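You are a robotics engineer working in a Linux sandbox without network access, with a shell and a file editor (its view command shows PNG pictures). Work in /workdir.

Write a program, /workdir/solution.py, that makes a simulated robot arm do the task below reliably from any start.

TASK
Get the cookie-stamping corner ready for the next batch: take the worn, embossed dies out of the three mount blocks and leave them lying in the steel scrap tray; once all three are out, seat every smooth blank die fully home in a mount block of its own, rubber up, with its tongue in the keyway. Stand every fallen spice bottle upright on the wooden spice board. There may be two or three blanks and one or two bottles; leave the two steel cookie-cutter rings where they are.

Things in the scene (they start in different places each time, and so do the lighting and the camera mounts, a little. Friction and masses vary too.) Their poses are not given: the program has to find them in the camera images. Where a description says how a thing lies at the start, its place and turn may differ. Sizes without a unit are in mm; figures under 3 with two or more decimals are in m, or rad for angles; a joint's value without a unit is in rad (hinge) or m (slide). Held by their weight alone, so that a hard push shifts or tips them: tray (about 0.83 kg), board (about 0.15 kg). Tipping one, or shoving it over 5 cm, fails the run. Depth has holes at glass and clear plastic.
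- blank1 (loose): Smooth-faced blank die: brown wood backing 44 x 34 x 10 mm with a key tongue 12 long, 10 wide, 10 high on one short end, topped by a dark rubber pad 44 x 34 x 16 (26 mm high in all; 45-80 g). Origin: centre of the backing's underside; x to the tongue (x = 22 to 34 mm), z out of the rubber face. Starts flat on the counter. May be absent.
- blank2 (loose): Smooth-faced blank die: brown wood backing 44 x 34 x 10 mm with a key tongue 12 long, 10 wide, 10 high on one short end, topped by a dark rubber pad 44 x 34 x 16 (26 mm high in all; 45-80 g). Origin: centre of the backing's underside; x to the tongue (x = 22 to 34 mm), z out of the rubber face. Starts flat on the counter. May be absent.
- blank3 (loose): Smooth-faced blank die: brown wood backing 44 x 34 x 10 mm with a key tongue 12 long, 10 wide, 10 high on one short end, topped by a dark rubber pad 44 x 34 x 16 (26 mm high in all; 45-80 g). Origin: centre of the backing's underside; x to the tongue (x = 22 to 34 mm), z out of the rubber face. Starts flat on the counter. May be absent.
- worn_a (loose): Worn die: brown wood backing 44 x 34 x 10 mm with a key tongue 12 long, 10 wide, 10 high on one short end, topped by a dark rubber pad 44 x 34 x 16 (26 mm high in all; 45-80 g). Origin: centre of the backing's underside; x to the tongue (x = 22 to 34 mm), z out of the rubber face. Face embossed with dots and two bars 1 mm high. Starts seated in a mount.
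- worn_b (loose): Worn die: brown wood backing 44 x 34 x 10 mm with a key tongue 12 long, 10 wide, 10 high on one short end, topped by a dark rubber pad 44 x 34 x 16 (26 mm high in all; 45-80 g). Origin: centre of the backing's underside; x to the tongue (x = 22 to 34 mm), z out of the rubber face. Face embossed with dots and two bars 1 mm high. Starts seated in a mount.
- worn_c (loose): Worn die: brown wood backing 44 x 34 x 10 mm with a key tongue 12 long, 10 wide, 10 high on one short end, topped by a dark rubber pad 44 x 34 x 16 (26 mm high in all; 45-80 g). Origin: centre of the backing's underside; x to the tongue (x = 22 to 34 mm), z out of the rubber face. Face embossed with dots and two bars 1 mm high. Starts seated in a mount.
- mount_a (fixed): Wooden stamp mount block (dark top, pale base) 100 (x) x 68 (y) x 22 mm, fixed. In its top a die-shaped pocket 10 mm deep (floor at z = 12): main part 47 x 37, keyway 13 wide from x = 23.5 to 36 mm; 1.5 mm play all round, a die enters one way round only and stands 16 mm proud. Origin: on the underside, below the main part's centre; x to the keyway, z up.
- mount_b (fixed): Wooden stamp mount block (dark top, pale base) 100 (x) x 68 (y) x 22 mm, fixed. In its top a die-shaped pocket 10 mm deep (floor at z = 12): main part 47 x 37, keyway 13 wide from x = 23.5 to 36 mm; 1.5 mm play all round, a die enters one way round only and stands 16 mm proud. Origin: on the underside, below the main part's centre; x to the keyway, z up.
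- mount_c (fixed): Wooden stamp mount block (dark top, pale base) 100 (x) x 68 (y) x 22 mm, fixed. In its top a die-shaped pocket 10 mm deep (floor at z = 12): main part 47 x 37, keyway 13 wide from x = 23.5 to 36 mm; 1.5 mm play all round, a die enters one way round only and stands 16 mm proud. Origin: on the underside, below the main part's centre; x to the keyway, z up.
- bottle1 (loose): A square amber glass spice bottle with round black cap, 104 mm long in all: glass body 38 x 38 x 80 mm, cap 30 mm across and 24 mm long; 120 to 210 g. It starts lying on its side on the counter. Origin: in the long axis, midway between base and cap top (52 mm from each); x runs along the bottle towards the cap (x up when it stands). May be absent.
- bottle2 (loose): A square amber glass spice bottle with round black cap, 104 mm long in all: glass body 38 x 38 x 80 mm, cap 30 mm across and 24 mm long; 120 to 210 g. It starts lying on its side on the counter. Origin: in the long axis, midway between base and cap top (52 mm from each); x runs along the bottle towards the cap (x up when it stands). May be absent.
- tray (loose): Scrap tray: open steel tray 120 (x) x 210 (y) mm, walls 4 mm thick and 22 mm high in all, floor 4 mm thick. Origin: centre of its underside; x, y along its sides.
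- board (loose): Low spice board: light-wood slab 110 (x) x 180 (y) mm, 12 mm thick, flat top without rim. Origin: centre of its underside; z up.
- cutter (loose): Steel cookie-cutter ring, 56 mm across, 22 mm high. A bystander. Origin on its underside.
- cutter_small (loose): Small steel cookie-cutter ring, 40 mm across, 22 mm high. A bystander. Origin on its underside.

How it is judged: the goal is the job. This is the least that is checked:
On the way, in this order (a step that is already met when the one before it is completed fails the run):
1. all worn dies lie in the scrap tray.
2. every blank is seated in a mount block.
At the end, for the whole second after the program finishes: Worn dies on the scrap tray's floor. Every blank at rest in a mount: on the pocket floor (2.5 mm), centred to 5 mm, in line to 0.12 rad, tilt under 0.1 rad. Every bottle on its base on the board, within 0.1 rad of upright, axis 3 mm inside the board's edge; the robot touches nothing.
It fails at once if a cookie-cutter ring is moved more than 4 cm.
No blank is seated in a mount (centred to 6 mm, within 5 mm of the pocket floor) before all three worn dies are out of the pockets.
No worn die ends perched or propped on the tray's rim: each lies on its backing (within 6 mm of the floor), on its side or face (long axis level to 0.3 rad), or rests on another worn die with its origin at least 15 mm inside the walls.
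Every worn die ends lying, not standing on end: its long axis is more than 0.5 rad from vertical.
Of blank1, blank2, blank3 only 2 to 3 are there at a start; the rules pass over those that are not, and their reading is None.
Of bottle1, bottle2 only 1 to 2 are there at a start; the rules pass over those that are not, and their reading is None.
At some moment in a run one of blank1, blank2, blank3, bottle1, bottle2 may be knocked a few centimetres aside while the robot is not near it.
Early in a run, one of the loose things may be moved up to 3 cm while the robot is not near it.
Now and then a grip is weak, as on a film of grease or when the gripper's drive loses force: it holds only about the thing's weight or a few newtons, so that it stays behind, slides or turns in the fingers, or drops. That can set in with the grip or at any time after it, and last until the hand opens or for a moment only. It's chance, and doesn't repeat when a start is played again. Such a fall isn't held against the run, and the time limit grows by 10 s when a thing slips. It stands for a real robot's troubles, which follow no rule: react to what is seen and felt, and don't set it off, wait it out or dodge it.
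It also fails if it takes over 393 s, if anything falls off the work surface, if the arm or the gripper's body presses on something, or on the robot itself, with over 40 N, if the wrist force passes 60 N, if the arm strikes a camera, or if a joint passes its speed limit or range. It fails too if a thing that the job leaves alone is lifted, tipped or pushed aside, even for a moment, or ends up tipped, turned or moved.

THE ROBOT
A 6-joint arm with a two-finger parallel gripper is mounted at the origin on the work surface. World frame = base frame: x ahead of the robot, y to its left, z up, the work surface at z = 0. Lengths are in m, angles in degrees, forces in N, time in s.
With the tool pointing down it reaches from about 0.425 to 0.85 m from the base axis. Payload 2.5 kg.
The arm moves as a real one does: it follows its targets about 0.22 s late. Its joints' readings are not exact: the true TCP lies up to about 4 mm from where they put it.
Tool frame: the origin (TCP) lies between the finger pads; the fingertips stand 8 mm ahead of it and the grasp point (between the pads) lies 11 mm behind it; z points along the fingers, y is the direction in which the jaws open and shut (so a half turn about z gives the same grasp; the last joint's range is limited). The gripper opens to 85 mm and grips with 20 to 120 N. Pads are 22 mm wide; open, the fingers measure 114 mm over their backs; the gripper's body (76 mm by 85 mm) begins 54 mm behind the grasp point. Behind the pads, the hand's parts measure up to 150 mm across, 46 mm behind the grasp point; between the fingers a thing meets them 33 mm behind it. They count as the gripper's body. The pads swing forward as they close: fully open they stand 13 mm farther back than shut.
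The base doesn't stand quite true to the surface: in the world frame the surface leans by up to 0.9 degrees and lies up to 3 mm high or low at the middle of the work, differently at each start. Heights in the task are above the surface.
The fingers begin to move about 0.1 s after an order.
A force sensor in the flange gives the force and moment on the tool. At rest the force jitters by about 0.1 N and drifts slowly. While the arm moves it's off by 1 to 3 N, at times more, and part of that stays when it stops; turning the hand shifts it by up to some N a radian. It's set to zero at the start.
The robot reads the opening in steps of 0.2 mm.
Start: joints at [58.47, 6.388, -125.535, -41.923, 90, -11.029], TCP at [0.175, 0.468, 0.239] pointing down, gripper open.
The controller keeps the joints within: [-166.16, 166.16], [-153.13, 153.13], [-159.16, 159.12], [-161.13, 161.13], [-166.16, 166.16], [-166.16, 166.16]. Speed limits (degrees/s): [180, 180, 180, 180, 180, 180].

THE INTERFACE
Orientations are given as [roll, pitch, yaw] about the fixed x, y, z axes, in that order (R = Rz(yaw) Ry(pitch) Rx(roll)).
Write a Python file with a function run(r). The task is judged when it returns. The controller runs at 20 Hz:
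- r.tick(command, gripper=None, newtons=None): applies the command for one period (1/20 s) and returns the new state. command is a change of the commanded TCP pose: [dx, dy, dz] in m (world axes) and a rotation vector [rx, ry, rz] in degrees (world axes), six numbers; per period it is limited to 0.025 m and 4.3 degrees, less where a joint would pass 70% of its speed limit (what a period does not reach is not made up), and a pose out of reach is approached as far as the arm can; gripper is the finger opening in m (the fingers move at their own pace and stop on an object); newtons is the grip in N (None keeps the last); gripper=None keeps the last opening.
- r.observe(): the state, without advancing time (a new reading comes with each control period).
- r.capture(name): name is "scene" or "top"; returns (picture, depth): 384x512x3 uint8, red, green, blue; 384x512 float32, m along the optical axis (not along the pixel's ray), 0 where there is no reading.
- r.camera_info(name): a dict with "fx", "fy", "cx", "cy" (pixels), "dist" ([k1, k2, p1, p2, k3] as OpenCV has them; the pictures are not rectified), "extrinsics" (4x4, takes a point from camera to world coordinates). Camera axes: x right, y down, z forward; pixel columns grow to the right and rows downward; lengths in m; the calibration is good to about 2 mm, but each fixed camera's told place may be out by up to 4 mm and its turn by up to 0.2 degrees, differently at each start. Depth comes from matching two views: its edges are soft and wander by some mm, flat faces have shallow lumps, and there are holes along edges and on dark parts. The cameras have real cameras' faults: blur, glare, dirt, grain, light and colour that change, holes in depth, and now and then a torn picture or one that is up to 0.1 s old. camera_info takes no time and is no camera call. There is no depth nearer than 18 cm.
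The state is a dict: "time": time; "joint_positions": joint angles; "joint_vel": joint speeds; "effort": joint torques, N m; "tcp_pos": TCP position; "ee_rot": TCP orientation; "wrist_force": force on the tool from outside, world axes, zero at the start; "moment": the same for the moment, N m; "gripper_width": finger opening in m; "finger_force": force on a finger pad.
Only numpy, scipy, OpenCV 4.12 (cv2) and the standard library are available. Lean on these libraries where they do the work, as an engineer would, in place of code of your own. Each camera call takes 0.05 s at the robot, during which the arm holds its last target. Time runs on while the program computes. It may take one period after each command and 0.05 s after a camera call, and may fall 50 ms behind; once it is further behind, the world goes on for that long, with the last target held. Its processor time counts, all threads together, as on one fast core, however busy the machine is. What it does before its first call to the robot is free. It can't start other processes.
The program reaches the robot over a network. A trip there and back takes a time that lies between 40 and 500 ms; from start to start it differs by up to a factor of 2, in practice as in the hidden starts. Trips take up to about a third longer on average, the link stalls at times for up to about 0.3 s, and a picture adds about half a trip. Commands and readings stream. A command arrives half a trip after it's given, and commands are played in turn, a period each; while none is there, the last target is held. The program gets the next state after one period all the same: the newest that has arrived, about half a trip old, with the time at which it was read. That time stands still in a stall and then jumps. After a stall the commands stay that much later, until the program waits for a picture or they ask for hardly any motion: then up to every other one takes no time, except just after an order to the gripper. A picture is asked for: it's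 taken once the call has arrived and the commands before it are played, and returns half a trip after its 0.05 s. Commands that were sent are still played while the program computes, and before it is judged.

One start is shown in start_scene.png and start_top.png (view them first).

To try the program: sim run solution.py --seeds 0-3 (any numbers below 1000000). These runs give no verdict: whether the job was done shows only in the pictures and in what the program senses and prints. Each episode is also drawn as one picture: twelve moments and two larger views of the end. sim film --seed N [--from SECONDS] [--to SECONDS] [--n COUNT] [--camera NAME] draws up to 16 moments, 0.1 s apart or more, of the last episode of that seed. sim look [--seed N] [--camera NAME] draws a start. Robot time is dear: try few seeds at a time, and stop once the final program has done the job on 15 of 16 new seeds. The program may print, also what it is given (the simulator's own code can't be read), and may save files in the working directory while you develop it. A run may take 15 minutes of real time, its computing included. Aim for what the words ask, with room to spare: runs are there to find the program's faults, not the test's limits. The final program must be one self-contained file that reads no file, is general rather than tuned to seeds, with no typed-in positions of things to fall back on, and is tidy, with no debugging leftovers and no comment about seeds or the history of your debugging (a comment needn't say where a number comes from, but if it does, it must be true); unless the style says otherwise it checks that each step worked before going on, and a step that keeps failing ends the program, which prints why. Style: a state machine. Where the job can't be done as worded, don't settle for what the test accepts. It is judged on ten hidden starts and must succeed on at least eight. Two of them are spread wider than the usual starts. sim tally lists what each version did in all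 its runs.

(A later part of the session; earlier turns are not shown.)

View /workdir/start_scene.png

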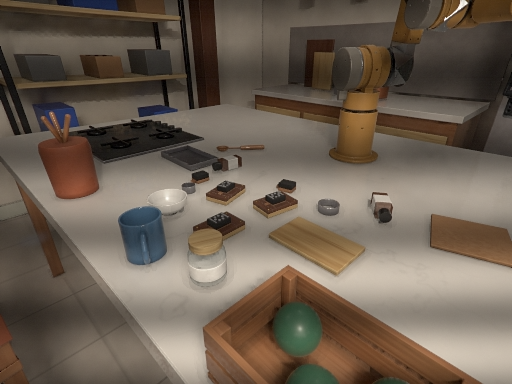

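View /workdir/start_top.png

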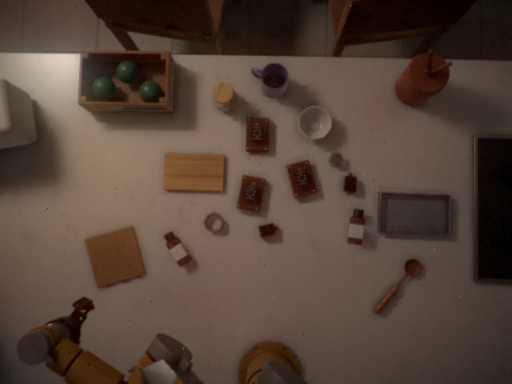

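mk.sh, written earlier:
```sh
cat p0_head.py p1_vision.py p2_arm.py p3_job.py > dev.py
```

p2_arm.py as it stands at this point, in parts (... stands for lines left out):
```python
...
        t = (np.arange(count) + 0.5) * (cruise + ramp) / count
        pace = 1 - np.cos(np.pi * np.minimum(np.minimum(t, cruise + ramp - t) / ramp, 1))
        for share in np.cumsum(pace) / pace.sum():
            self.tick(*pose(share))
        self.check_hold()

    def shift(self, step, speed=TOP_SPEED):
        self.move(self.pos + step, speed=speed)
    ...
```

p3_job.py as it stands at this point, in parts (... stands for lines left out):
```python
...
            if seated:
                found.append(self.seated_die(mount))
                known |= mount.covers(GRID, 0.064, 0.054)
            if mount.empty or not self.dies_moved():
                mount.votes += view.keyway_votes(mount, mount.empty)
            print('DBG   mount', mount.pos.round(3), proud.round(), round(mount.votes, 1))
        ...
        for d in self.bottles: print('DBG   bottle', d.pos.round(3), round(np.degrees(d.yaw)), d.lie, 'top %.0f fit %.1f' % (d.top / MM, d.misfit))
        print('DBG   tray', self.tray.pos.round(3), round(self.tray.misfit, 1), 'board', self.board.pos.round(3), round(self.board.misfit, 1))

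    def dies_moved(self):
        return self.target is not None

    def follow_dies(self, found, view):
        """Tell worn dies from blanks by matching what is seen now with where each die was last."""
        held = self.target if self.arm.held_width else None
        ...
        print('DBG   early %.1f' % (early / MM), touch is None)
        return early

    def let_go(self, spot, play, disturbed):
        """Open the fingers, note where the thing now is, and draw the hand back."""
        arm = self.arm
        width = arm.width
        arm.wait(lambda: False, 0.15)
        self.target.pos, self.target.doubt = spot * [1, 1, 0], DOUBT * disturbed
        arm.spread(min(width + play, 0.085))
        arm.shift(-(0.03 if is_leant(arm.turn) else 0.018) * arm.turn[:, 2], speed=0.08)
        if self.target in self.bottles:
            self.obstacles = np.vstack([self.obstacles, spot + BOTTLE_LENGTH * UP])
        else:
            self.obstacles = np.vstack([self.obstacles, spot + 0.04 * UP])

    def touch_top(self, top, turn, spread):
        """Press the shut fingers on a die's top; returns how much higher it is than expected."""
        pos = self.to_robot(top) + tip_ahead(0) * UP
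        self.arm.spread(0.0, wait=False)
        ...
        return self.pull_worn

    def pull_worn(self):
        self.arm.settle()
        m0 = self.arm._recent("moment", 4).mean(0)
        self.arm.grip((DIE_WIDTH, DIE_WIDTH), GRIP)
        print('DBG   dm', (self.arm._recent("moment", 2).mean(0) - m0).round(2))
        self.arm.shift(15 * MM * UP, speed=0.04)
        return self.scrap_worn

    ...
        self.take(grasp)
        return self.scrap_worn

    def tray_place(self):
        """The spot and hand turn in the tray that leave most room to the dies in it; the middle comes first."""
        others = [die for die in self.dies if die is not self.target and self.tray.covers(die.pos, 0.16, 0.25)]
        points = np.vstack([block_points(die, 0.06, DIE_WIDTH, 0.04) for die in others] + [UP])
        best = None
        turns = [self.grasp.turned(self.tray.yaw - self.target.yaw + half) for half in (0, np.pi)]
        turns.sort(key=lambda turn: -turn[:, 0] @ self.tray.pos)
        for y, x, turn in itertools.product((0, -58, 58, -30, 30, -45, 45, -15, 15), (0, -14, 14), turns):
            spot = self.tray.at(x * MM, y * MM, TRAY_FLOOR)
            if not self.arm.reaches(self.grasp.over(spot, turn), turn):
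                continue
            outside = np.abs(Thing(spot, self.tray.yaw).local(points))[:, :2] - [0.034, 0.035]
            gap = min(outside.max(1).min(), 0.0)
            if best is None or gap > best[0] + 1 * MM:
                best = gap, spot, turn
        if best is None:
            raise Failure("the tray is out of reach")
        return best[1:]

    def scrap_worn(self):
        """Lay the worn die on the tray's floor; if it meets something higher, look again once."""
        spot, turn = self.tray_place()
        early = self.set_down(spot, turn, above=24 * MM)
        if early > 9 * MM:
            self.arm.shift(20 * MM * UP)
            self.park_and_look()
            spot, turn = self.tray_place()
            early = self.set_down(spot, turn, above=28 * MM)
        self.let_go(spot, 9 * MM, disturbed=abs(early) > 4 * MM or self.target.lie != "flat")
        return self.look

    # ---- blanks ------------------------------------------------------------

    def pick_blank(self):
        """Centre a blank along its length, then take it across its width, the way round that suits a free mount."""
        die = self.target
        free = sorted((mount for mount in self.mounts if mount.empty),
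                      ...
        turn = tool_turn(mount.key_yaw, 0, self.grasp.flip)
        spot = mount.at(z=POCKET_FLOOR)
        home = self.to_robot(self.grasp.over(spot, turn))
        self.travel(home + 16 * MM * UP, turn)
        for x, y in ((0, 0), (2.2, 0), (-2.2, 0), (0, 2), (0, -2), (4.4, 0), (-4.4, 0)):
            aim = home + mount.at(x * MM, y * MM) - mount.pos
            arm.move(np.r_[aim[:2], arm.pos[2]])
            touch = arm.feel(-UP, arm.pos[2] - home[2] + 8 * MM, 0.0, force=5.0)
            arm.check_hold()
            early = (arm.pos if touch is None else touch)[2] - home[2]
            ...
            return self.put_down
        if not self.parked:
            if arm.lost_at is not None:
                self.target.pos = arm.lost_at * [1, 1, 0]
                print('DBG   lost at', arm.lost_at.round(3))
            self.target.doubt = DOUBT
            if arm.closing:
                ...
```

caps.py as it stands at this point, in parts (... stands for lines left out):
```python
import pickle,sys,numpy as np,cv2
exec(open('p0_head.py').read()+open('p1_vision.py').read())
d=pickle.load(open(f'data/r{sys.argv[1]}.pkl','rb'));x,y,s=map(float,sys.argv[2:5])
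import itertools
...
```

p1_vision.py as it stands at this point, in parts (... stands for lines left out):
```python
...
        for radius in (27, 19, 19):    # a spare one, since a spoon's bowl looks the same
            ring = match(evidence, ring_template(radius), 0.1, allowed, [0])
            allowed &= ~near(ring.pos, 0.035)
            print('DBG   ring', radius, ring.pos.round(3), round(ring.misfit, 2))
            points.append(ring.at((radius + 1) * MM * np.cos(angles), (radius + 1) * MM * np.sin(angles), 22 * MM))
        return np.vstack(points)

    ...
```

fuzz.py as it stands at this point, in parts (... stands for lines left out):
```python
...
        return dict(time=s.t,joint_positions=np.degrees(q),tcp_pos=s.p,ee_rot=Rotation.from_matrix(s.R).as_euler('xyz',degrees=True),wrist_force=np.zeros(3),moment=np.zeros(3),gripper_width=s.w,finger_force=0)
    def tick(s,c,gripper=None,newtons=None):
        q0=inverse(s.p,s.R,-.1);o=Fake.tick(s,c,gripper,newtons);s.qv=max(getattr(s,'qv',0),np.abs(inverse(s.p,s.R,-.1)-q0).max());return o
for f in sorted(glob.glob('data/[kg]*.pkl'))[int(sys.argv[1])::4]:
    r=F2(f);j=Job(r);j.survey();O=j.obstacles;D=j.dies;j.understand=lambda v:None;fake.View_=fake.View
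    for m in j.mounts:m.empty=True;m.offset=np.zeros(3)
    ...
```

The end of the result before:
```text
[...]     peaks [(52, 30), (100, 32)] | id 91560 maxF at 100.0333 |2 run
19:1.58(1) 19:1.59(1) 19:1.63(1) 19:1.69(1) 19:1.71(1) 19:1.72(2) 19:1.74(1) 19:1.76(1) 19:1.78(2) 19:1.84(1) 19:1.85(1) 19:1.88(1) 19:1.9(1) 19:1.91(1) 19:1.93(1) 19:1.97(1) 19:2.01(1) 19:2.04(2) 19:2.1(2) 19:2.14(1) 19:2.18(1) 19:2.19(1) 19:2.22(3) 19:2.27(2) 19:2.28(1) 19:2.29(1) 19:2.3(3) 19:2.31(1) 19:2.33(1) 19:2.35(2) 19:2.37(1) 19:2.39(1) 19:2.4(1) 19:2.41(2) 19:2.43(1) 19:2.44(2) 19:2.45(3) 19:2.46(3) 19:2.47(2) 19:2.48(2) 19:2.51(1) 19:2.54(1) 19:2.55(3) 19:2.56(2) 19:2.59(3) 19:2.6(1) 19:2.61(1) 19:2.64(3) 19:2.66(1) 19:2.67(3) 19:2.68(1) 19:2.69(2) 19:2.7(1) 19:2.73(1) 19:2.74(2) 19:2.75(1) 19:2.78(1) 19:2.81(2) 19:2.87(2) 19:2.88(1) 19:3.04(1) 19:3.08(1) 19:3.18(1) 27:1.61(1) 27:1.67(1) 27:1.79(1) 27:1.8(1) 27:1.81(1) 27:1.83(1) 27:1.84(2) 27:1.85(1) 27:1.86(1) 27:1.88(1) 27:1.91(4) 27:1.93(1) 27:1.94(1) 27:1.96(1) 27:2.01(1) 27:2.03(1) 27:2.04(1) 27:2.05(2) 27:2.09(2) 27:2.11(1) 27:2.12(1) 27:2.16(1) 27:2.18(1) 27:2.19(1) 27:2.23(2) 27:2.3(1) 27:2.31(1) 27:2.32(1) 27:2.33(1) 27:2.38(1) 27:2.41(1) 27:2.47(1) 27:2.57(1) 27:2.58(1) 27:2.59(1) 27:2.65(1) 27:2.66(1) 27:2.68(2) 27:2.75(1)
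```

```bash
cd /workdir; python3 - <<'E'
s=open('p2_arm.py').read()
s=s.replace('''            self.tick(*pose(share))
        self.check_hold()
''','''            self.tick(*pose(share))
            self.check_hold()
''')
open('p2_arm.py','w').write(s)
s=open('p3_job.py').read()
a=s.index('    def tray_place');b=s.index('    # ---- blanks')
s=s[:a]+'''    def tray_place(self):
        """A spot and hand turn in the tray with room for the die and, if possible, for the fingers beside it."""
        tray = self.tray
        others = [die for die in self.dies if die is not self.target and tray.covers(die.pos, 0.16, 0.25)]
        points = tray.local(np.vstack([block_points(die, die.size[0] + 0.016, die.size[1], 0) for die in others]
                                      + [np.zeros(3)]))[:, :2]

        def merit(place):
            away = np.abs(points - place)
            die_gap, finger_gap = ((away - half).max(1).min() for half in ((0.03, 0.017), (0.011, 0.035)))
            awkward = min(abs(place[1]), abs(abs(place[1]) - 0.058) + 1 * MM) + abs(place[0])
            return 100 * min(die_gap, ROOM) + 10 * min(finger_gap, 0.0) - awkward

        turns = [self.grasp.turned(tray.yaw - self.target.yaw + half) for half in (0, np.pi)]
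        turns.sort(key=lambda turn: -turn[:, 0] @ tray.pos)
        places = np.array(list(itertools.product((0, -14, 14), range(-70, 71, 2)))) * MM
        for place, turn in itertools.product(sorted(places, key=merit, reverse=True), turns):
            spot = tray.at(*place, TRAY_FLOOR)
            if self.arm.reaches(self.grasp.over(spot, turn), turn):
                return spot, turn
        raise Failure("the tray is out of reach")

    def scrap_worn(self):
        """Lay the worn die on the tray's floor; if it meets the rim or another die, look again once."""
        spot, turn = self.tray_place()
        early = self.set_down(spot, turn, above=28 * MM)
        if early > 14 * MM:
            self.arm.shift(20 * MM * UP)
            self.park_and_look()
            spot, turn = self.tray_place()
            early = self.set_down(spot, turn, above=32 * MM)
        self.let_go(spot, 9 * MM, disturbed=abs(early) > 4 * MM or self.target.lie != "flat")
        return self.look

'''+s[b:]
a=s.index('    def let_go');b=s.index('    def touch_top')
s=s[:a]+'''    def let_go(self, spot, play, disturbed):
        """Open the fingers and draw the hand back."""
        arm = self.arm
        arm.wait(lambda: False, 0.15)
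        self.note_left_at(spot, disturbed)
        arm.spread(min(arm.width + play, 0.085))
        arm.shift(-(0.03 if is_leant(arm.turn) else 0.018) * arm.turn[:, 2], speed=0.08)

    def note_left_at(self, place, disturbed):
        """Remember where the target has left the hand, to recognise it later and to keep clear of it now."""
        self.target.pos, self.target.doubt = place * [1, 1, 0], DOUBT * disturbed
        top = BOARD_TOP + BOTTLE_LENGTH if self.target in self.bottles else MOUNT_TOP + DIE_HEIGHT
        self.obstacles = np.vstack([self.obstacles, self.target.at(z=top)])

'''+s[b:]
s=s.replace("                self.target.pos = arm.lost_at * [1, 1, 0]\n","                self.note_left_at(arm.lost_at, disturbed=True)\n")
s=s.replace("DOUBT = 3\nTRIES = 4 ","DOUBT = 3                       # a disturbed die is examined closely at the next two looks\nTRIES = 5 ").replace("450                 #","450                #")
s=s.replace("self.travel(home + 16 * MM * UP, turn)","self.travel(home + 18 * MM * UP, turn)").replace("home[2] + 8 * MM, 0.0, force","home[2] + 8 * MM, arm.pos[2] - home[2] - 12 * MM, force")
s=s.replace('''        self.arm.settle()
        m0 = self.arm._recent("moment", 4).mean(0)
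''','''        """Grip the worn die that the fingers stand around, and draw it out of its pocket."""
        self.arm.settle()
''').replace('''        print('DBG   dm', (self.arm._recent("moment", 2).mean(0) - m0).round(2))
''','')
s=s.replace('''
    def dies_moved(self):
        return self.target is not None
''','').replace("if mount.empty or not self.dies_moved():","if mount.empty or mount.offset is None:")
open('p3_job.py','w').write(s)
s=open('p1_vision.py').read()
s=s.replace("            print('DBG   ring', radius, ring.pos.round(3), round(ring.misfit, 2))\n","")
open('p1_vision.py','w').write(s)
E
cat > final.sh <<'E'
cat p0_head.py p1_vision.py p2_arm.py p3_job.py | grep -v -e DBG -e '\.dbg' > solution.py
E
sh final.sh; sh mk.sh; python3 -c "import solution"; awk 'length>120{print FILENAME": "FNR}' solution.py; cat > t6.py <<'E'
from solution import *
import pickle,glob
for f in sorted(glob.glob('data/[kg]*.pkl')):
    d=pickle.load(open(f,'rb'));cam=Camera(d['info']['top'],merge_frames(d['top'])[1]);v=View(cam,d['top']);o=[]
    for t,z in((tray_template,.02),(board_template,.012)):
        h=np.clip(v.plan(v.height,z),-.005,.016);a=match(h,t,.28,WORK_AREA,np.arange(0,180,5));b=match(h,t,.28,WORK_AREA&~near(a.pos,.06),np.arange(0,180,5));o+=[a.misfit,b.misfit]
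    print(np.round(o,1))
E
python3 t6.py; sed -n '/^# The job/,$p' solution.py
```

```text
solution.py: 398
solution.py: 982
# The job.
# --------------------------------------------------------------------------

TIME_LIMIT = 450                # the time allowed, with ample allowance for slips
DOUBT = 3                       # a disturbed die is examined closely at the next two looks
TRIES = 5                       # failures of one step in a row before the program gives up
GRIP_DEPTH = 12 * MM            # fingertips below a die's top; this keeps them clear of the mount
GRIP = 65
CARRY_SPEED = 0.35
ROOM = 4 * MM                   # the gap the hand should keep from other things
PARK_BEARING, PARK_REACH, PARK_HEIGHT = np.radians(68), 0.5, 0.2


@dataclass
class Grasp:
    """A way to take a thing: the hand's pose as the camera would see it, and what the hand then holds."""
    pos: np.ndarray
    turn: np.ndarray
    width: float                # of the thing, between the pads
    opening: float
    foot: np.ndarray            # from the TCP to the middle of the face the thing will be set on, tool axes
    flip: int                   # 1 if the hand is half a turn round
    gap: float = 0.0

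    def turned(self, angle):
        """The hand's orientation once the thing is turned about the vertical."""
        return rot("z", angle) @ self.turn

    def over(self, spot, turn):
        """The TCP position that sets the thing on a spot."""
        return spot - turn @ self.foot


def lean_grasp(tips, yaw, tilt, flip, width, opening, base):
    """A grasp with the fingertips at `tips`; `base` is the middle of the face the thing will be set on."""
    turn = tool_turn(yaw, tilt, flip)
    pos = tips - tip_ahead(width) * turn[:, 2]
    return Grasp(pos, turn, width, opening, (base - pos) @ turn, flip)


def top_grasp(thing, yaw, flip, width, opening, tilt=0.0, depth=GRIP_DEPTH, height=DIE_HEIGHT):
    """A grasp on a thing's upper part, for carrying it the way up it is."""
    tips = thing.at(z=thing.top - depth) - depth * np.tan(tilt) / 2 * heading(yaw)
    return lean_grasp(tips, yaw, tilt, flip, width, opening, thing.at(z=thing.top - height))


def block_points(thing, length, width, z, rim_only=False):
    x, y = np.meshgrid(np.linspace(-1, 1, int(length / 0.004)), np.linspace(-1, 1, int(width / 0.004)))
    keep = np.maximum(np.abs(x), np.abs(y)) >= (1 if rim_only else 0)
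    return thing.at(x[keep] * length / 2, y[keep] * width / 2, z)


class Job:
    """The state machine.  Each state is a method that does one step, checks it, and returns the next state."""

    def __init__(self, robot):
        self.robot = robot
        self.arm = self.camera = self.first_height = self.clutter = None
        self.mounts, self.dies, self.bottles = [], [], []
        self.tray = self.board = self.obstacles = None
        self.bottle_count = 0
        self.parked = True
        self.target = self.mount = self.grasp = self.destination = None
        self.failures = Counter()

    def run(self):
        state = self.survey
        while state is not None:
            try:
                step = state.__name__
                state = state()
                self.failures[step] = 0
            except Failure as why:
                self.failures[step] += 1
                print(f"{step}: {why}")
                if self.failures[step] >= TRIES:
                    print(f"Giving up: the step '{step}' keeps failing ({why}).")
                    return
                state = self.recover if self.mounts else self.survey
            if state is not None and self.arm and self.arm.time > TIME_LIMIT:
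                print("Giving up: out of time.")
                return
        print(f"Job done after {self.arm.time:.0f} s.")

    # ---- looking -----------------------------------------------------------

    def survey(self):
        """The first look: place the camera and find the mounts."""
        frames = [self.robot.capture("top") for _ in range(4)]
        self.camera = Camera(self.robot.camera_info("top"), merge_frames(frames)[1])
        self.arm = Arm(self.robot, self.camera.lean)
        view = View(self.camera, frames)
        self.first_height = view.plan(view.height, 28 * MM)
        self.clutter = view.plan(view.height, 0.11) > 0.06
        self.mounts = view.find_mounts()
        self.dies = [self.seated_die(mount, worn=True) for mount in self.mounts]
        self.understand(view)
        return self.choose

    def look(self):
        self.park_and_look()
        return self.choose

    def park_and_look(self):
        if not self.parked:
            bearing = np.copysign(PARK_BEARING, self.arm.pos[1])
            self.travel(PARK_REACH * heading(bearing) + PARK_HEIGHT * UP, tool_turn(bearing))
            self.parked = True
        self.understand(View(self.camera, [self.robot.capture("top") for _ in range(3)]))

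    @staticmethod
    def seated_die(mount, worn=False):
        return Thing(mount.pos, mount.key_yaw, POCKET_FLOOR + DIE_HEIGHT, floor=POCKET_FLOOR, worn=worn, mount=mount)

    def understand(self, view):
        """Bring the picture of the counter up to date."""
        self.tray = view.find_flat(tray_template, 20 * MM, self.tray)
        self.board = view.find_flat(board_template, BOARD_TOP, self.board)
        support = TRAY_FLOOR * self.tray.covers(GRID, 0.12, 0.21) + BOARD_TOP * self.board.covers(GRID, 0.11, 0.18)
        known = np.zeros_like(WORK_AREA)
        suspect = view.plan(view.height, 28 * MM) - self.first_height > 12 * MM
        found = []
        for mount in self.mounts:
            support[mount.covers(GRID, 0.1, 0.068)] = MOUNT_TOP
            suspect |= mount.covers(GRID, 0.09, 0.06)
            proud = view.die_in_pocket(mount) / MM
            mount.empty = proud.max() < 3
            trusted = mount.home or mount.offset is None
            seated = 9 < proud.mean() < 23 if trusted else proud.min() > 9 and proud.max() < 24 and proud.mean() < 21
            mount.home &= seated
            if seated:
                found.append(self.seated_die(mount))
                known |= mount.covers(GRID, 0.064, 0.054)
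            if mount.empty or mount.offset is None:
                mount.votes += view.keyway_votes(mount, mount.empty)
        self.bottles = view.find_bottles(support, self.clutter)
        for bottle in self.bottles:
            if bottle.top < BOTTLE_WIDTH + 5 * MM:
                bottle.top = BOTTLE_WIDTH
        self.bottle_count = max(self.bottle_count, len(self.bottles))
        for bottle in self.bottles:
            known |= near(bottle.pos, 0.055) if bottle.lie == "standing" else bottle.covers(GRID, 0.118, 0.052)
        self.follow_dies(found + view.find_dies(support, known, suspect), view)
        self.obstacles = np.vstack(
            [view.obstacles(), view.find_rings(known | self.tray.covers(GRID, 0.135, 0.225)),
             block_points(self.tray, 0.118, 0.208, TRAY_RIM, rim_only=True)]
            + [block_points(b, BOTTLE_LENGTH, BOTTLE_WIDTH, b.top) for b in self.bottles if b.lie != "standing"]
            + [block_points(b, 0.046, 0.046, b.top - drop) for b in self.bottles if b.lie == "standing"
               for drop in (0.02, 0.05)])
        for d in self.dies:

    def follow_dies(self, found, view):
        """Tell worn dies from blanks by matching what is seen now with where each die was last."""
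        held = self.target if self.arm.held_width else None
        tracks = [die for die in self.dies if die is not held]
        cost = np.array([[old.distance(new) + 0.3 * (new.embossed and not old.worn) + 0.01 * max(new.misfit - 6, 0)
                          for new in found] for old in tracks]).reshape(len(tracks), len(found))
        pairs = {found[j]: tracks[i] for i, j in zip(*linear_sum_assignment(cost))}
        dies = [die for die in self.dies if die not in pairs.values()]
        for old in dies:
            if old is not held:
                old.lie, old.mount = "unseen", None
        for new in found:
            old = pairs.get(new)
            if old is None and (new.misfit > 7 or new.lie != "flat" or len(self.dies) >= 6):
                continue
            if old is not None:
                new.worn = old.worn
                moved = old.lie != "flat" or old.distance(new) > 12 * MM or new.floor >= MOUNT_TOP
                new.doubt = DOUBT - 1 if moved else max(old.doubt - 1, 0)
            if new.mount is None:
                view.examine_die(new)
            dies.append(new)
        self.dies = dies

    # ---- choosing ----------------------------------------------------------

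    def scrapped(self, die):
        return die.lie in ("flat", "side", "face", "unseen") and self.tray.covers(die.pos, 0.092, 0.182)

    def stood(self, bottle):
        return bottle.lie == "standing" and self.board.covers(bottle.pos, 0.09, 0.16) and bottle.top > 0.105

    def urgency(self, die):
        """Dies that have strayed come first, then those with room to work; nearer before farther."""
        room = self.probe_room(die.mount)[0] if die.mount and die.mount.offset is None else np.inf
        return not die.doubt, -min(room, 3 * ROOM), np.linalg.norm(die.pos)

    def choose(self):
        """Pick the next piece of work: worn dies first, then blanks, then bottles."""
        worn = [die for die in self.dies if die.worn and not self.scrapped(die)]
        blanks = [die for die in self.dies if not die.worn and not (die.mount and die.mount.home)]
        bottles = [bottle for bottle in self.bottles if not self.stood(bottle)]
        todo = [die for die in worn or blanks if die.lie != "unseen"]
        if todo:
            self.target = die = min(todo, key=self.urgency)
            self.mount = die.mount
            if die.mount and not die.worn:
                return self.press_blank
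            if die.mount and die.mount.offset is None:
                return self.locate_pocket
            if die.lie == "end" or (die.lie in ("side", "face") and not die.worn):
                return self.pick_to_roll
            return self.pick_worn if die.worn else self.pick_blank
        if bottles:
            self.target = max(bottles, key=lambda b: self.board.covers(b.pos, 0.16, 0.23))
            return self.pick_bottle
        if worn or blanks:
            raise Failure("a die is not in view")
        if len(self.bottles) < max(self.bottle_count, 1):
            raise Failure("a bottle is not in view")
        return None

    # ---- planning helpers --------------------------------------------------

    def to_robot(self, point):
        """Where the robot's readings put a point seen by the camera, going by the pockets located so far."""
        known = [mount for mount in self.mounts if mount.offset is not None]
        if not known:
            return point
        weights = [1 / (np.linalg.norm((point - mount.pos)[:2]) + 1 * MM) ** 2 for mount in known]
        return point + np.average([mount.offset for mount in known], axis=0, weights=weights)

    def others(self):
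        """The obstacle points without those on the thing being worked on."""
        thing, points = self.target, self.obstacles
        if thing in self.bottles:
            size = (0.07, 0.07) if thing.lie == "standing" else (0.118, 0.054)
            return points[~thing.covers(points, *size)]
        fringe = thing.covers(points, 0.076, 0.056) & (points[:, 2] < thing.floor + 14 * MM)
        under = thing.mount.covers(points, 0.11, 0.078) if thing.mount else False
        return points[~(thing.covers(points, 0.056, 0.046) | fringe | under)]

    def best_grasp(self, grasps):
        """The first reachable grasp with room around it, or else the roomiest; None if none is in reach."""
        points = self.others()
        points = points[np.linalg.norm(points - self.target.pos, axis=1) < 0.3]
        best = None
        for grasp in grasps:
            if self.arm.reaches(grasp.pos, grasp.turn):
                grasp.gap = min(clearance(points, grasp.pos, grasp.turn, w) for w in (grasp.opening, grasp.width))
                if grasp.gap >= ROOM:
                    return grasp
                if best is None or grasp.gap > best.gap + 0.5 * MM:
                    best = grasp
        return best

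    def die_grasps(self, die, across, flips=(0, 1), tilt=0.0):
        """Grasps across a die's "width" or "length", widest opening and least turn of the wrist first."""
        length, width, height = die.size
        yaw, size = (die.yaw, width) if across == "width" else (die.yaw + np.pi / 2, length)
        flips = sorted(flips, key=lambda flip: -heading(yaw + np.pi * flip) @ die.pos)
        return [top_grasp(die, yaw, flip, size, size + play * MM, tilt, height=height)
                for play in (16, 12, 9) for flip in flips]

    @staticmethod
    def bottle_grasps(bottle, tilt, flip, onto_base=True):
        """Grasps across a lying bottle's body, the deepest and widest first."""
        floor = bottle.top - BOTTLE_WIDTH
        base = bottle.at(-BOTTLE_LENGTH / 2, 0, floor + BOTTLE_WIDTH / 2) if onto_base else bottle.at(z=floor)
        return [lean_grasp(bottle.at(x * MM, 0, floor + z * MM + PAD_WIDTH / 2 * abs(np.sin(tilt))), bottle.yaw,
                           tilt, flip, BOTTLE_WIDTH, BOTTLE_WIDTH + play * MM, base)
                for z, play, x in itertools.product((9, 14), (22, 15), (-11, -2))]

    def carrying_grasps(self):
        """Ways to take the target as it lies; leaning the hand reaches one that lies too near or too far."""
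        for tilt in np.radians((0, 14, -14, 28, -28, 42, -42, -55)):
            for way in (0, 1):
                if self.target in self.bottles:
                    yield from self.bottle_grasps(self.target, tilt, way, onto_base=False)
                else:
                    yield from self.die_grasps(self.target, ("width", "length")[way], tilt=tilt)

    def free_spots(self, count):
        """Places on the bare counter with room for the hand, nearest to it first."""
        taken = np.zeros(GRID_X.shape, np.uint8)
        cells = np.round((self.others()[:, :2] - GRID[0, 0, :2]) / CELL).astype(int)
        cells = cells[((cells >= 0) & (cells < taken.shape)).all(1)]
        taken[tuple(cells.T)] = 1
        taken = (cv2.boxFilter(taken, -1, (3, 3), normalize=False) >= 3) | self.tray.covers(GRID, 0.12, 0.21)
        room = ndimage.distance_transform_edt(~taken) * CELL
        cost = np.linalg.norm(GRID - self.target.pos, axis=2) + 20 * np.maximum((0.095 if self.target in self.bottles else 0.07) - room, 0)
        cost[(GRID_RANGE < 0.48) | (GRID_RANGE > 0.72) | (np.abs(GRID_Y) > GRID_X)] = np.inf
        spots = []
        for _ in range(count):
            spots.append(GRID[np.unravel_index(np.argmin(cost), cost.shape)].copy())
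            cost[near(spots[-1], 0.06)] = np.inf
< truncated lines 290-384 >
        pos = self.to_robot(self.grasp.over(spot, turn))
        self.travel(pos + above * UP, turn)
        touch = self.arm.feel(-UP, above + 14 * MM, above - (10 if is_leant(turn) else 2) * MM)
        self.arm.check_hold()
        early = (self.arm.pos if touch is None else touch)[2] - pos[2]
        return early

    def let_go(self, spot, play, disturbed):
        """Open the fingers and draw the hand back."""
        arm = self.arm
        arm.wait(lambda: False, 0.15)
        self.note_left_at(spot, disturbed)
        arm.spread(min(arm.width + play, 0.085))
        arm.shift(-(0.03 if is_leant(arm.turn) else 0.018) * arm.turn[:, 2], speed=0.08)

    def note_left_at(self, place, disturbed):
        """Remember where the target has left the hand, to recognise it later and to keep clear of it now."""
        self.target.pos, self.target.doubt = place * [1, 1, 0], DOUBT * disturbed
        top = BOARD_TOP + BOTTLE_LENGTH if self.target in self.bottles else MOUNT_TOP + DIE_HEIGHT
        self.obstacles = np.vstack([self.obstacles, self.target.at(z=top)])

    def touch_top(self, top, turn, spread):
        """Press the shut fingers on a die's top; returns how much higher it is than expected."""
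        pos = self.to_robot(top) + tip_ahead(0) * UP
        self.arm.spread(0.0, wait=False)
        self.travel(pos + spread * UP, turn)
        self.arm.spread(0.0)
        touch = self.arm.feel(-UP, 2 * spread, spread / 2)
        if touch is None:
            raise Failure("the die's top is not where it was seen")
        return touch[2] - pos[2]

    # ---- worn dies ---------------------------------------------------------

    def probe_margins(self):
        """How far off a pocket's height may be, and the gap to leave around its die: wide until one has been felt."""
        blind = all(mount.offset is None for mount in self.mounts) or self.failures["locate_pocket"]
        return (11 * MM, 15 * MM) if blind else (5 * MM, 6 * MM)

    def probe_room(self, mount):
        """The room the hand has while it feels for a pocket, and the better side to push the die to."""
        gap = self.probe_margins()[1]
        points = self.obstacles[~mount.covers(self.obstacles, 0.106, 0.074)]
        turn, z = tool_turn(mount.yaw), POCKET_FLOOR + DIE_HEIGHT - GRIP_DEPTH + tip_ahead(0)
        behind = clearance(points, mount.at(-(DIE_LENGTH + PAD_WIDTH) / 2 - gap, 0, z), turn, 0.0)
        beside, side = max((clearance(points, mount.at(0, side * (gap + 3 * MM), z), turn, DIE_WIDTH + 2 * gap), side)
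                           for side in (1, -1))
        return min(behind, beside), side

    def locate_pocket(self):
        """Find a pocket by touch: feel its worn die's top, then push the die against the far wall and a side wall."""
        arm, mount = self.arm, self.mount
        spread, gap = self.probe_margins()
        turn, along = tool_turn(mount.yaw), heading(mount.yaw)
        across = heading(mount.yaw + np.pi / 2) * self.probe_room(mount)[1]
        seen = mount.at(z=POCKET_FLOOR + DIE_HEIGHT)
        top = self.to_robot(seen) + self.touch_top(seen, turn, spread) * UP

        behind = (DIE_LENGTH + PAD_WIDTH) / 2
        arm.shift(4 * MM * UP)
        arm.shift(-(behind + gap) * along)
        arm.move(top - (behind + gap) * along + (tip_ahead(0) - GRIP_DEPTH) * UP, speed=0.04)
        touch = arm.feel(along, 2 * gap + 2 * POCKET_PLAY, gap / 2, force=2.2)
        if touch is None:
            raise Failure("the die's end was not felt")
        top += along * ((touch - top) @ along + behind - POCKET_PLAY)

        opening = DIE_WIDTH + 2 * gap + 2 * MM
        arm.shift(-2 * MM * along)
        arm.spread(opening)
        hold = top + (tip_ahead(DIE_WIDTH) - GRIP_DEPTH) * UP
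        arm.move(hold, speed=0.06)
        touch = arm.feel(across, 2 * gap + 2 * POCKET_PLAY, force=2.2)
        if touch is None:
            raise Failure("the die's side was not felt")
        top += across * ((touch - top) @ across - (opening - DIE_WIDTH) / 2 - POCKET_PLAY)
        if np.abs(top - self.to_robot(seen)).max() > gap:
            raise Failure("touch and sight disagree about the pocket")
        mount.offset = top - seen

        self.grasp = top_grasp(self.target, mount.yaw, 0, DIE_WIDTH, opening)
        arm.move(self.to_robot(self.grasp.pos))
        return self.pull_worn

    def pull_worn(self):
        """Grip the worn die that the fingers stand around, and draw it out of its pocket."""
        self.arm.settle()
        self.arm.grip((DIE_WIDTH, DIE_WIDTH), GRIP)
        self.arm.shift(15 * MM * UP, speed=0.04)
        return self.scrap_worn

    def pick_worn(self):
        """Take a worn die that has stayed in its pocket or has fallen somewhere."""
        grasp = self.best_grasp(self.carrying_grasps())
        if grasp is None:
            raise Failure("the worn die is out of reach")
        self.take(grasp)
        return self.scrap_worn

    def tray_place(self):
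        """A spot and hand turn in the tray with room for the die and, if possible, for the fingers beside it."""
        tray = self.tray
        others = [die for die in self.dies if die is not self.target and tray.covers(die.pos, 0.16, 0.25)]
        points = tray.local(np.vstack([block_points(die, die.size[0] + 0.016, die.size[1], 0) for die in others]
                                      + [np.zeros(3)]))[:, :2]

        def merit(place):
            away = np.abs(points - place)
            die_gap, finger_gap = ((away - half).max(1).min() for half in ((0.03, 0.017), (0.011, 0.035)))
            awkward = min(abs(place[1]), abs(abs(place[1]) - 0.058) + 1 * MM) + abs(place[0])
            return 100 * min(die_gap, ROOM) + 10 * min(finger_gap, 0.0) - awkward

        turns = [self.grasp.turned(tray.yaw - self.target.yaw + half) for half in (0, np.pi)]
        turns.sort(key=lambda turn: -turn[:, 0] @ tray.pos)
        places = np.array(list(itertools.product((0, -14, 14), range(-70, 71, 2)))) * MM
        for place, turn in itertools.product(sorted(places, key=merit, reverse=True), turns):
            spot = tray.at(*place, TRAY_FLOOR)
            if self.arm.reaches(self.grasp.over(spot, turn), turn):
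                return spot, turn
        raise Failure("the tray is out of reach")

    def scrap_worn(self):
        """Lay the worn die on the tray's floor; if it meets the rim or another die, look again once."""
        spot, turn = self.tray_place()
        early = self.set_down(spot, turn, above=28 * MM)
        if early > 14 * MM:
            self.arm.shift(20 * MM * UP)
            self.park_and_look()
            spot, turn = self.tray_place()
            early = self.set_down(spot, turn, above=32 * MM)
        self.let_go(spot, 9 * MM, disturbed=abs(early) > 4 * MM or self.target.lie != "flat")
        return self.look

    # ---- blanks ------------------------------------------------------------

    def pick_blank(self):
        """Centre a blank along its length, then take it across its width, the way round that suits a free mount."""
        die = self.target
        free = sorted((mount for mount in self.mounts if mount.empty),
                      key=lambda mount: (mount.refusals, die.distance(mount)))
        grasp = None
        for mount in free if die.lie == "flat" and die.floor < MOUNT_TOP else []:
            flips = [flip for flip in (0, 1) if self.arm.reaches(mount.at(z=0.035), tool_turn(mount.key_yaw, 0, flip))]
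            grasp = self.best_grasp(self.die_grasps(die, "width", flips))
            if grasp is not None:
                self.mount = mount
                break
        squeeze = self.best_grasp(self.die_grasps(die, "length"))
        if grasp is None or (grasp.gap < 0 and squeeze and squeeze.gap > grasp.gap + ROOM):
            return self.pick_to_move
        pos = self.to_robot(grasp.pos)
        if squeeze and squeeze.gap >= ROOM / 2:
            self.lower_around(squeeze, self.to_robot(squeeze.pos))
            self.arm.grip((DIE_LENGTH, DIE_LENGTH), LIGHT_GRIP)
            self.arm.spread(DIE_LENGTH + 8 * MM)
        self.take(grasp, pos)
        return self.seat_blank

    def seat_blank(self):
        """Lower the blank into its pocket; where it lands on the rim, try again a little to one side."""
        arm, mount = self.arm, self.mount
        turn = tool_turn(mount.key_yaw, 0, self.grasp.flip)
        spot = mount.at(z=POCKET_FLOOR)
        home = self.to_robot(self.grasp.over(spot, turn))
        self.travel(home + 18 * MM * UP, turn)
        for x, y in ((0, 0), (2.2, 0), (-2.2, 0), (0, 2), (0, -2), (4.4, 0), (-4.4, 0)):
            aim = home + mount.at(x * MM, y * MM) - mount.pos
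            arm.move(np.r_[aim[:2], arm.pos[2]])
            touch = arm.feel(-UP, arm.pos[2] - home[2] + 8 * MM, arm.pos[2] - home[2] - 12 * MM, force=5.0)
            arm.check_hold()
            early = (arm.pos if touch is None else touch)[2] - home[2]
            if early < 6 * MM:
                mount.home = abs(early) < 2.5 * MM
                self.let_go(spot, 12 * MM, disturbed=False)
                return self.look
            arm.shift(3 * MM * UP)
            if early > 14 * MM:
                break
        mount.refusals += 1
        raise Failure("the blank would not enter the pocket")

    def press_blank(self):
        """Press on a blank that looks seated and feel whether it is fully home; if not, take it out again."""
        mount = self.mount
        proud = self.touch_top(mount.at(z=POCKET_FLOOR + DIE_HEIGHT), tool_turn(mount.yaw), 12 * MM)
        self.arm.shift(20 * MM * UP)
        mount.home = abs(proud) < 1.5 * MM
        if mount.home:
            return self.look
        self.target.top += proud
        self.target.lie = "propped"
        return self.pick_to_move

    # ---- things that lie awkwardly -----------------------------------------

    def pick_to_move(self):
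        """Take a thing that is propped, hemmed in or awkward to reach, to lay it on the open counter with its
        tongue, cap or rubber pointing away from the robot."""
        thing, grasp = self.target, self.best_grasp(self.carrying_grasps())
        if grasp is None:
            raise Failure("the thing is out of reach")
        pointing = thing.yaw + np.pi / 2 * (thing.lie in ("side", "end"))
        for change, spot in itertools.product(np.radians((0, 45, -45, 90, -90, 135, -135)), self.free_spots(3)):
            turn = grasp.turned(np.arctan2(spot[1], spot[0]) - pointing + change)
            if self.arm.reaches(grasp.over(spot, turn), turn):
                self.destination = spot, turn
                self.take(grasp)
                return self.put_down
        raise Failure("there is no place in reach to lay the thing")

    def pick_to_roll(self):
        """Take a die that lies the wrong way up.  A quarter roll brings it from its face onto its end,
        and from its end or side onto its backing."""
        die = self.target
        if die.lie == "face":
            yaw, width, back, height = die.yaw, DIE_WIDTH, DIE_LENGTH / 2, DIE_HEIGHT
        else:
            length, _, height = die.size
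            yaw, width, back = die.yaw + np.pi / 2, length, DIE_HEIGHT / 2
        middle = die.at(z=die.top - height / 2)

        def grasps(tilt, flip):
            tips = middle - 4 * MM * tool_turn(yaw, tilt)[:, 2]
            return [lean_grasp(tips, yaw, tilt, flip, width, width + play * MM, middle - back * heading(yaw))
                    for play in (20, 13)]

        grasp, self.destination = self.plan_roll(grasps, (45, 35, 55), self.free_spots(3))
        if grasp is None:
            return self.pick_to_move
        self.take(grasp)
        return self.put_down

    def put_down(self):
        spot, turn = self.destination
        self.set_down(spot, turn, above=18 * MM)
        self.let_go(spot, 16 * MM, disturbed=True)
        return self.look

    # ---- bottles -----------------------------------------------------------

    def board_spots(self):
        """Places on the board, the farthest from the robot or from a bottle already there first."""
        standing = [bottle.pos for bottle in self.bottles if bottle is not self.target
                    and self.board.covers(bottle.pos, 0.15, 0.22)]
        rows = (0, 25, -25) if self.bottle_count < 2 else (48, -48, 60, -60)
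        spots = [self.board.at(0, y * MM, BOARD_TOP) for y in rows]
        if standing:
            spots = [spot for spot in spots if np.linalg.norm(spot - standing[0]) > 0.075] or spots
        elif self.bottle_count > 1:
            spots = sorted(spots[:2], key=lambda spot: -np.linalg.norm(spot))
        return spots

    def pick_bottle(self):
        """Take a lying bottle with the hand leant towards its cap, or a misplaced standing one by its cap."""
        bottle, spots = self.target, self.board_spots()
        if bottle.lie == "standing":
            yaws = np.arctan2(bottle.pos[1], bottle.pos[0]) + np.radians((0, 45, -45, 90))
            grasp = self.best_grasp(top_grasp(bottle, yaw, 0, CAP_WIDTH, 0.056, depth=17 * MM, height=BOTTLE_LENGTH)
                                    for yaw in yaws)
            if grasp is None:
                raise Failure("the bottle is out of reach")
            self.destination = spots[0], tool_turn(self.board.yaw + np.pi * (heading(self.board.yaw) @ spots[0] < 0))
        else:
            grasp, self.destination = self.plan_roll(partial(self.bottle_grasps, bottle), (35, 42, 25, 15), spots)
            if grasp is None:
                return self.pick_to_move
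        self.take(grasp)
        return self.stand_bottle

    def stand_bottle(self):
        spot, turn = self.destination
        self.set_down(spot, turn, above=32 * MM)
        self.let_go(spot, 24 * MM, disturbed=False)
        return self.look

    # ---- recovery ----------------------------------------------------------

    def recover(self):
        """After a failed step: lay down what is still held, or note where it fell, and free the hand."""
        arm = self.arm
        if arm.held_width and arm.lost_at is None:
            spot = self.free_spots(1)[0]
            pos = arm.pos * [1, 1, 0]
            swing = np.arctan2(spot[1], spot[0]) - np.arctan2(pos[1], pos[0])
            arm.shift(15 * MM * UP)
            self.destination = spot, rot("z", swing) @ arm.turn
            return self.put_down
        if not self.parked:
            if arm.lost_at is not None:
                self.note_left_at(arm.lost_at, disturbed=True)
            self.target.doubt = DOUBT
            if arm.closing:
                arm.spread(min(arm.width + 8 * MM, 0.085))
            arm.shift(30 * MM * UP, speed=0.1)
        return self.look


def run(r):
    Job(r).run()
Traceback (most recent call last):
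  File "<string>", line 1, in <module>
    import solution
  File "/workdir/solution.py", line 852
    def follow_dies(self, found, view):
IndentationError: expected an indented block after 'for' statement on line 850
Traceback (most recent call last):
  File "/workdir/t6.py", line 1, in <module>
    from solution import *
  File "/workdir/solution.py", line 852
    def follow_dies(self, found, view):
IndentationError: expected an indented block after 'for' statement on line 850
```

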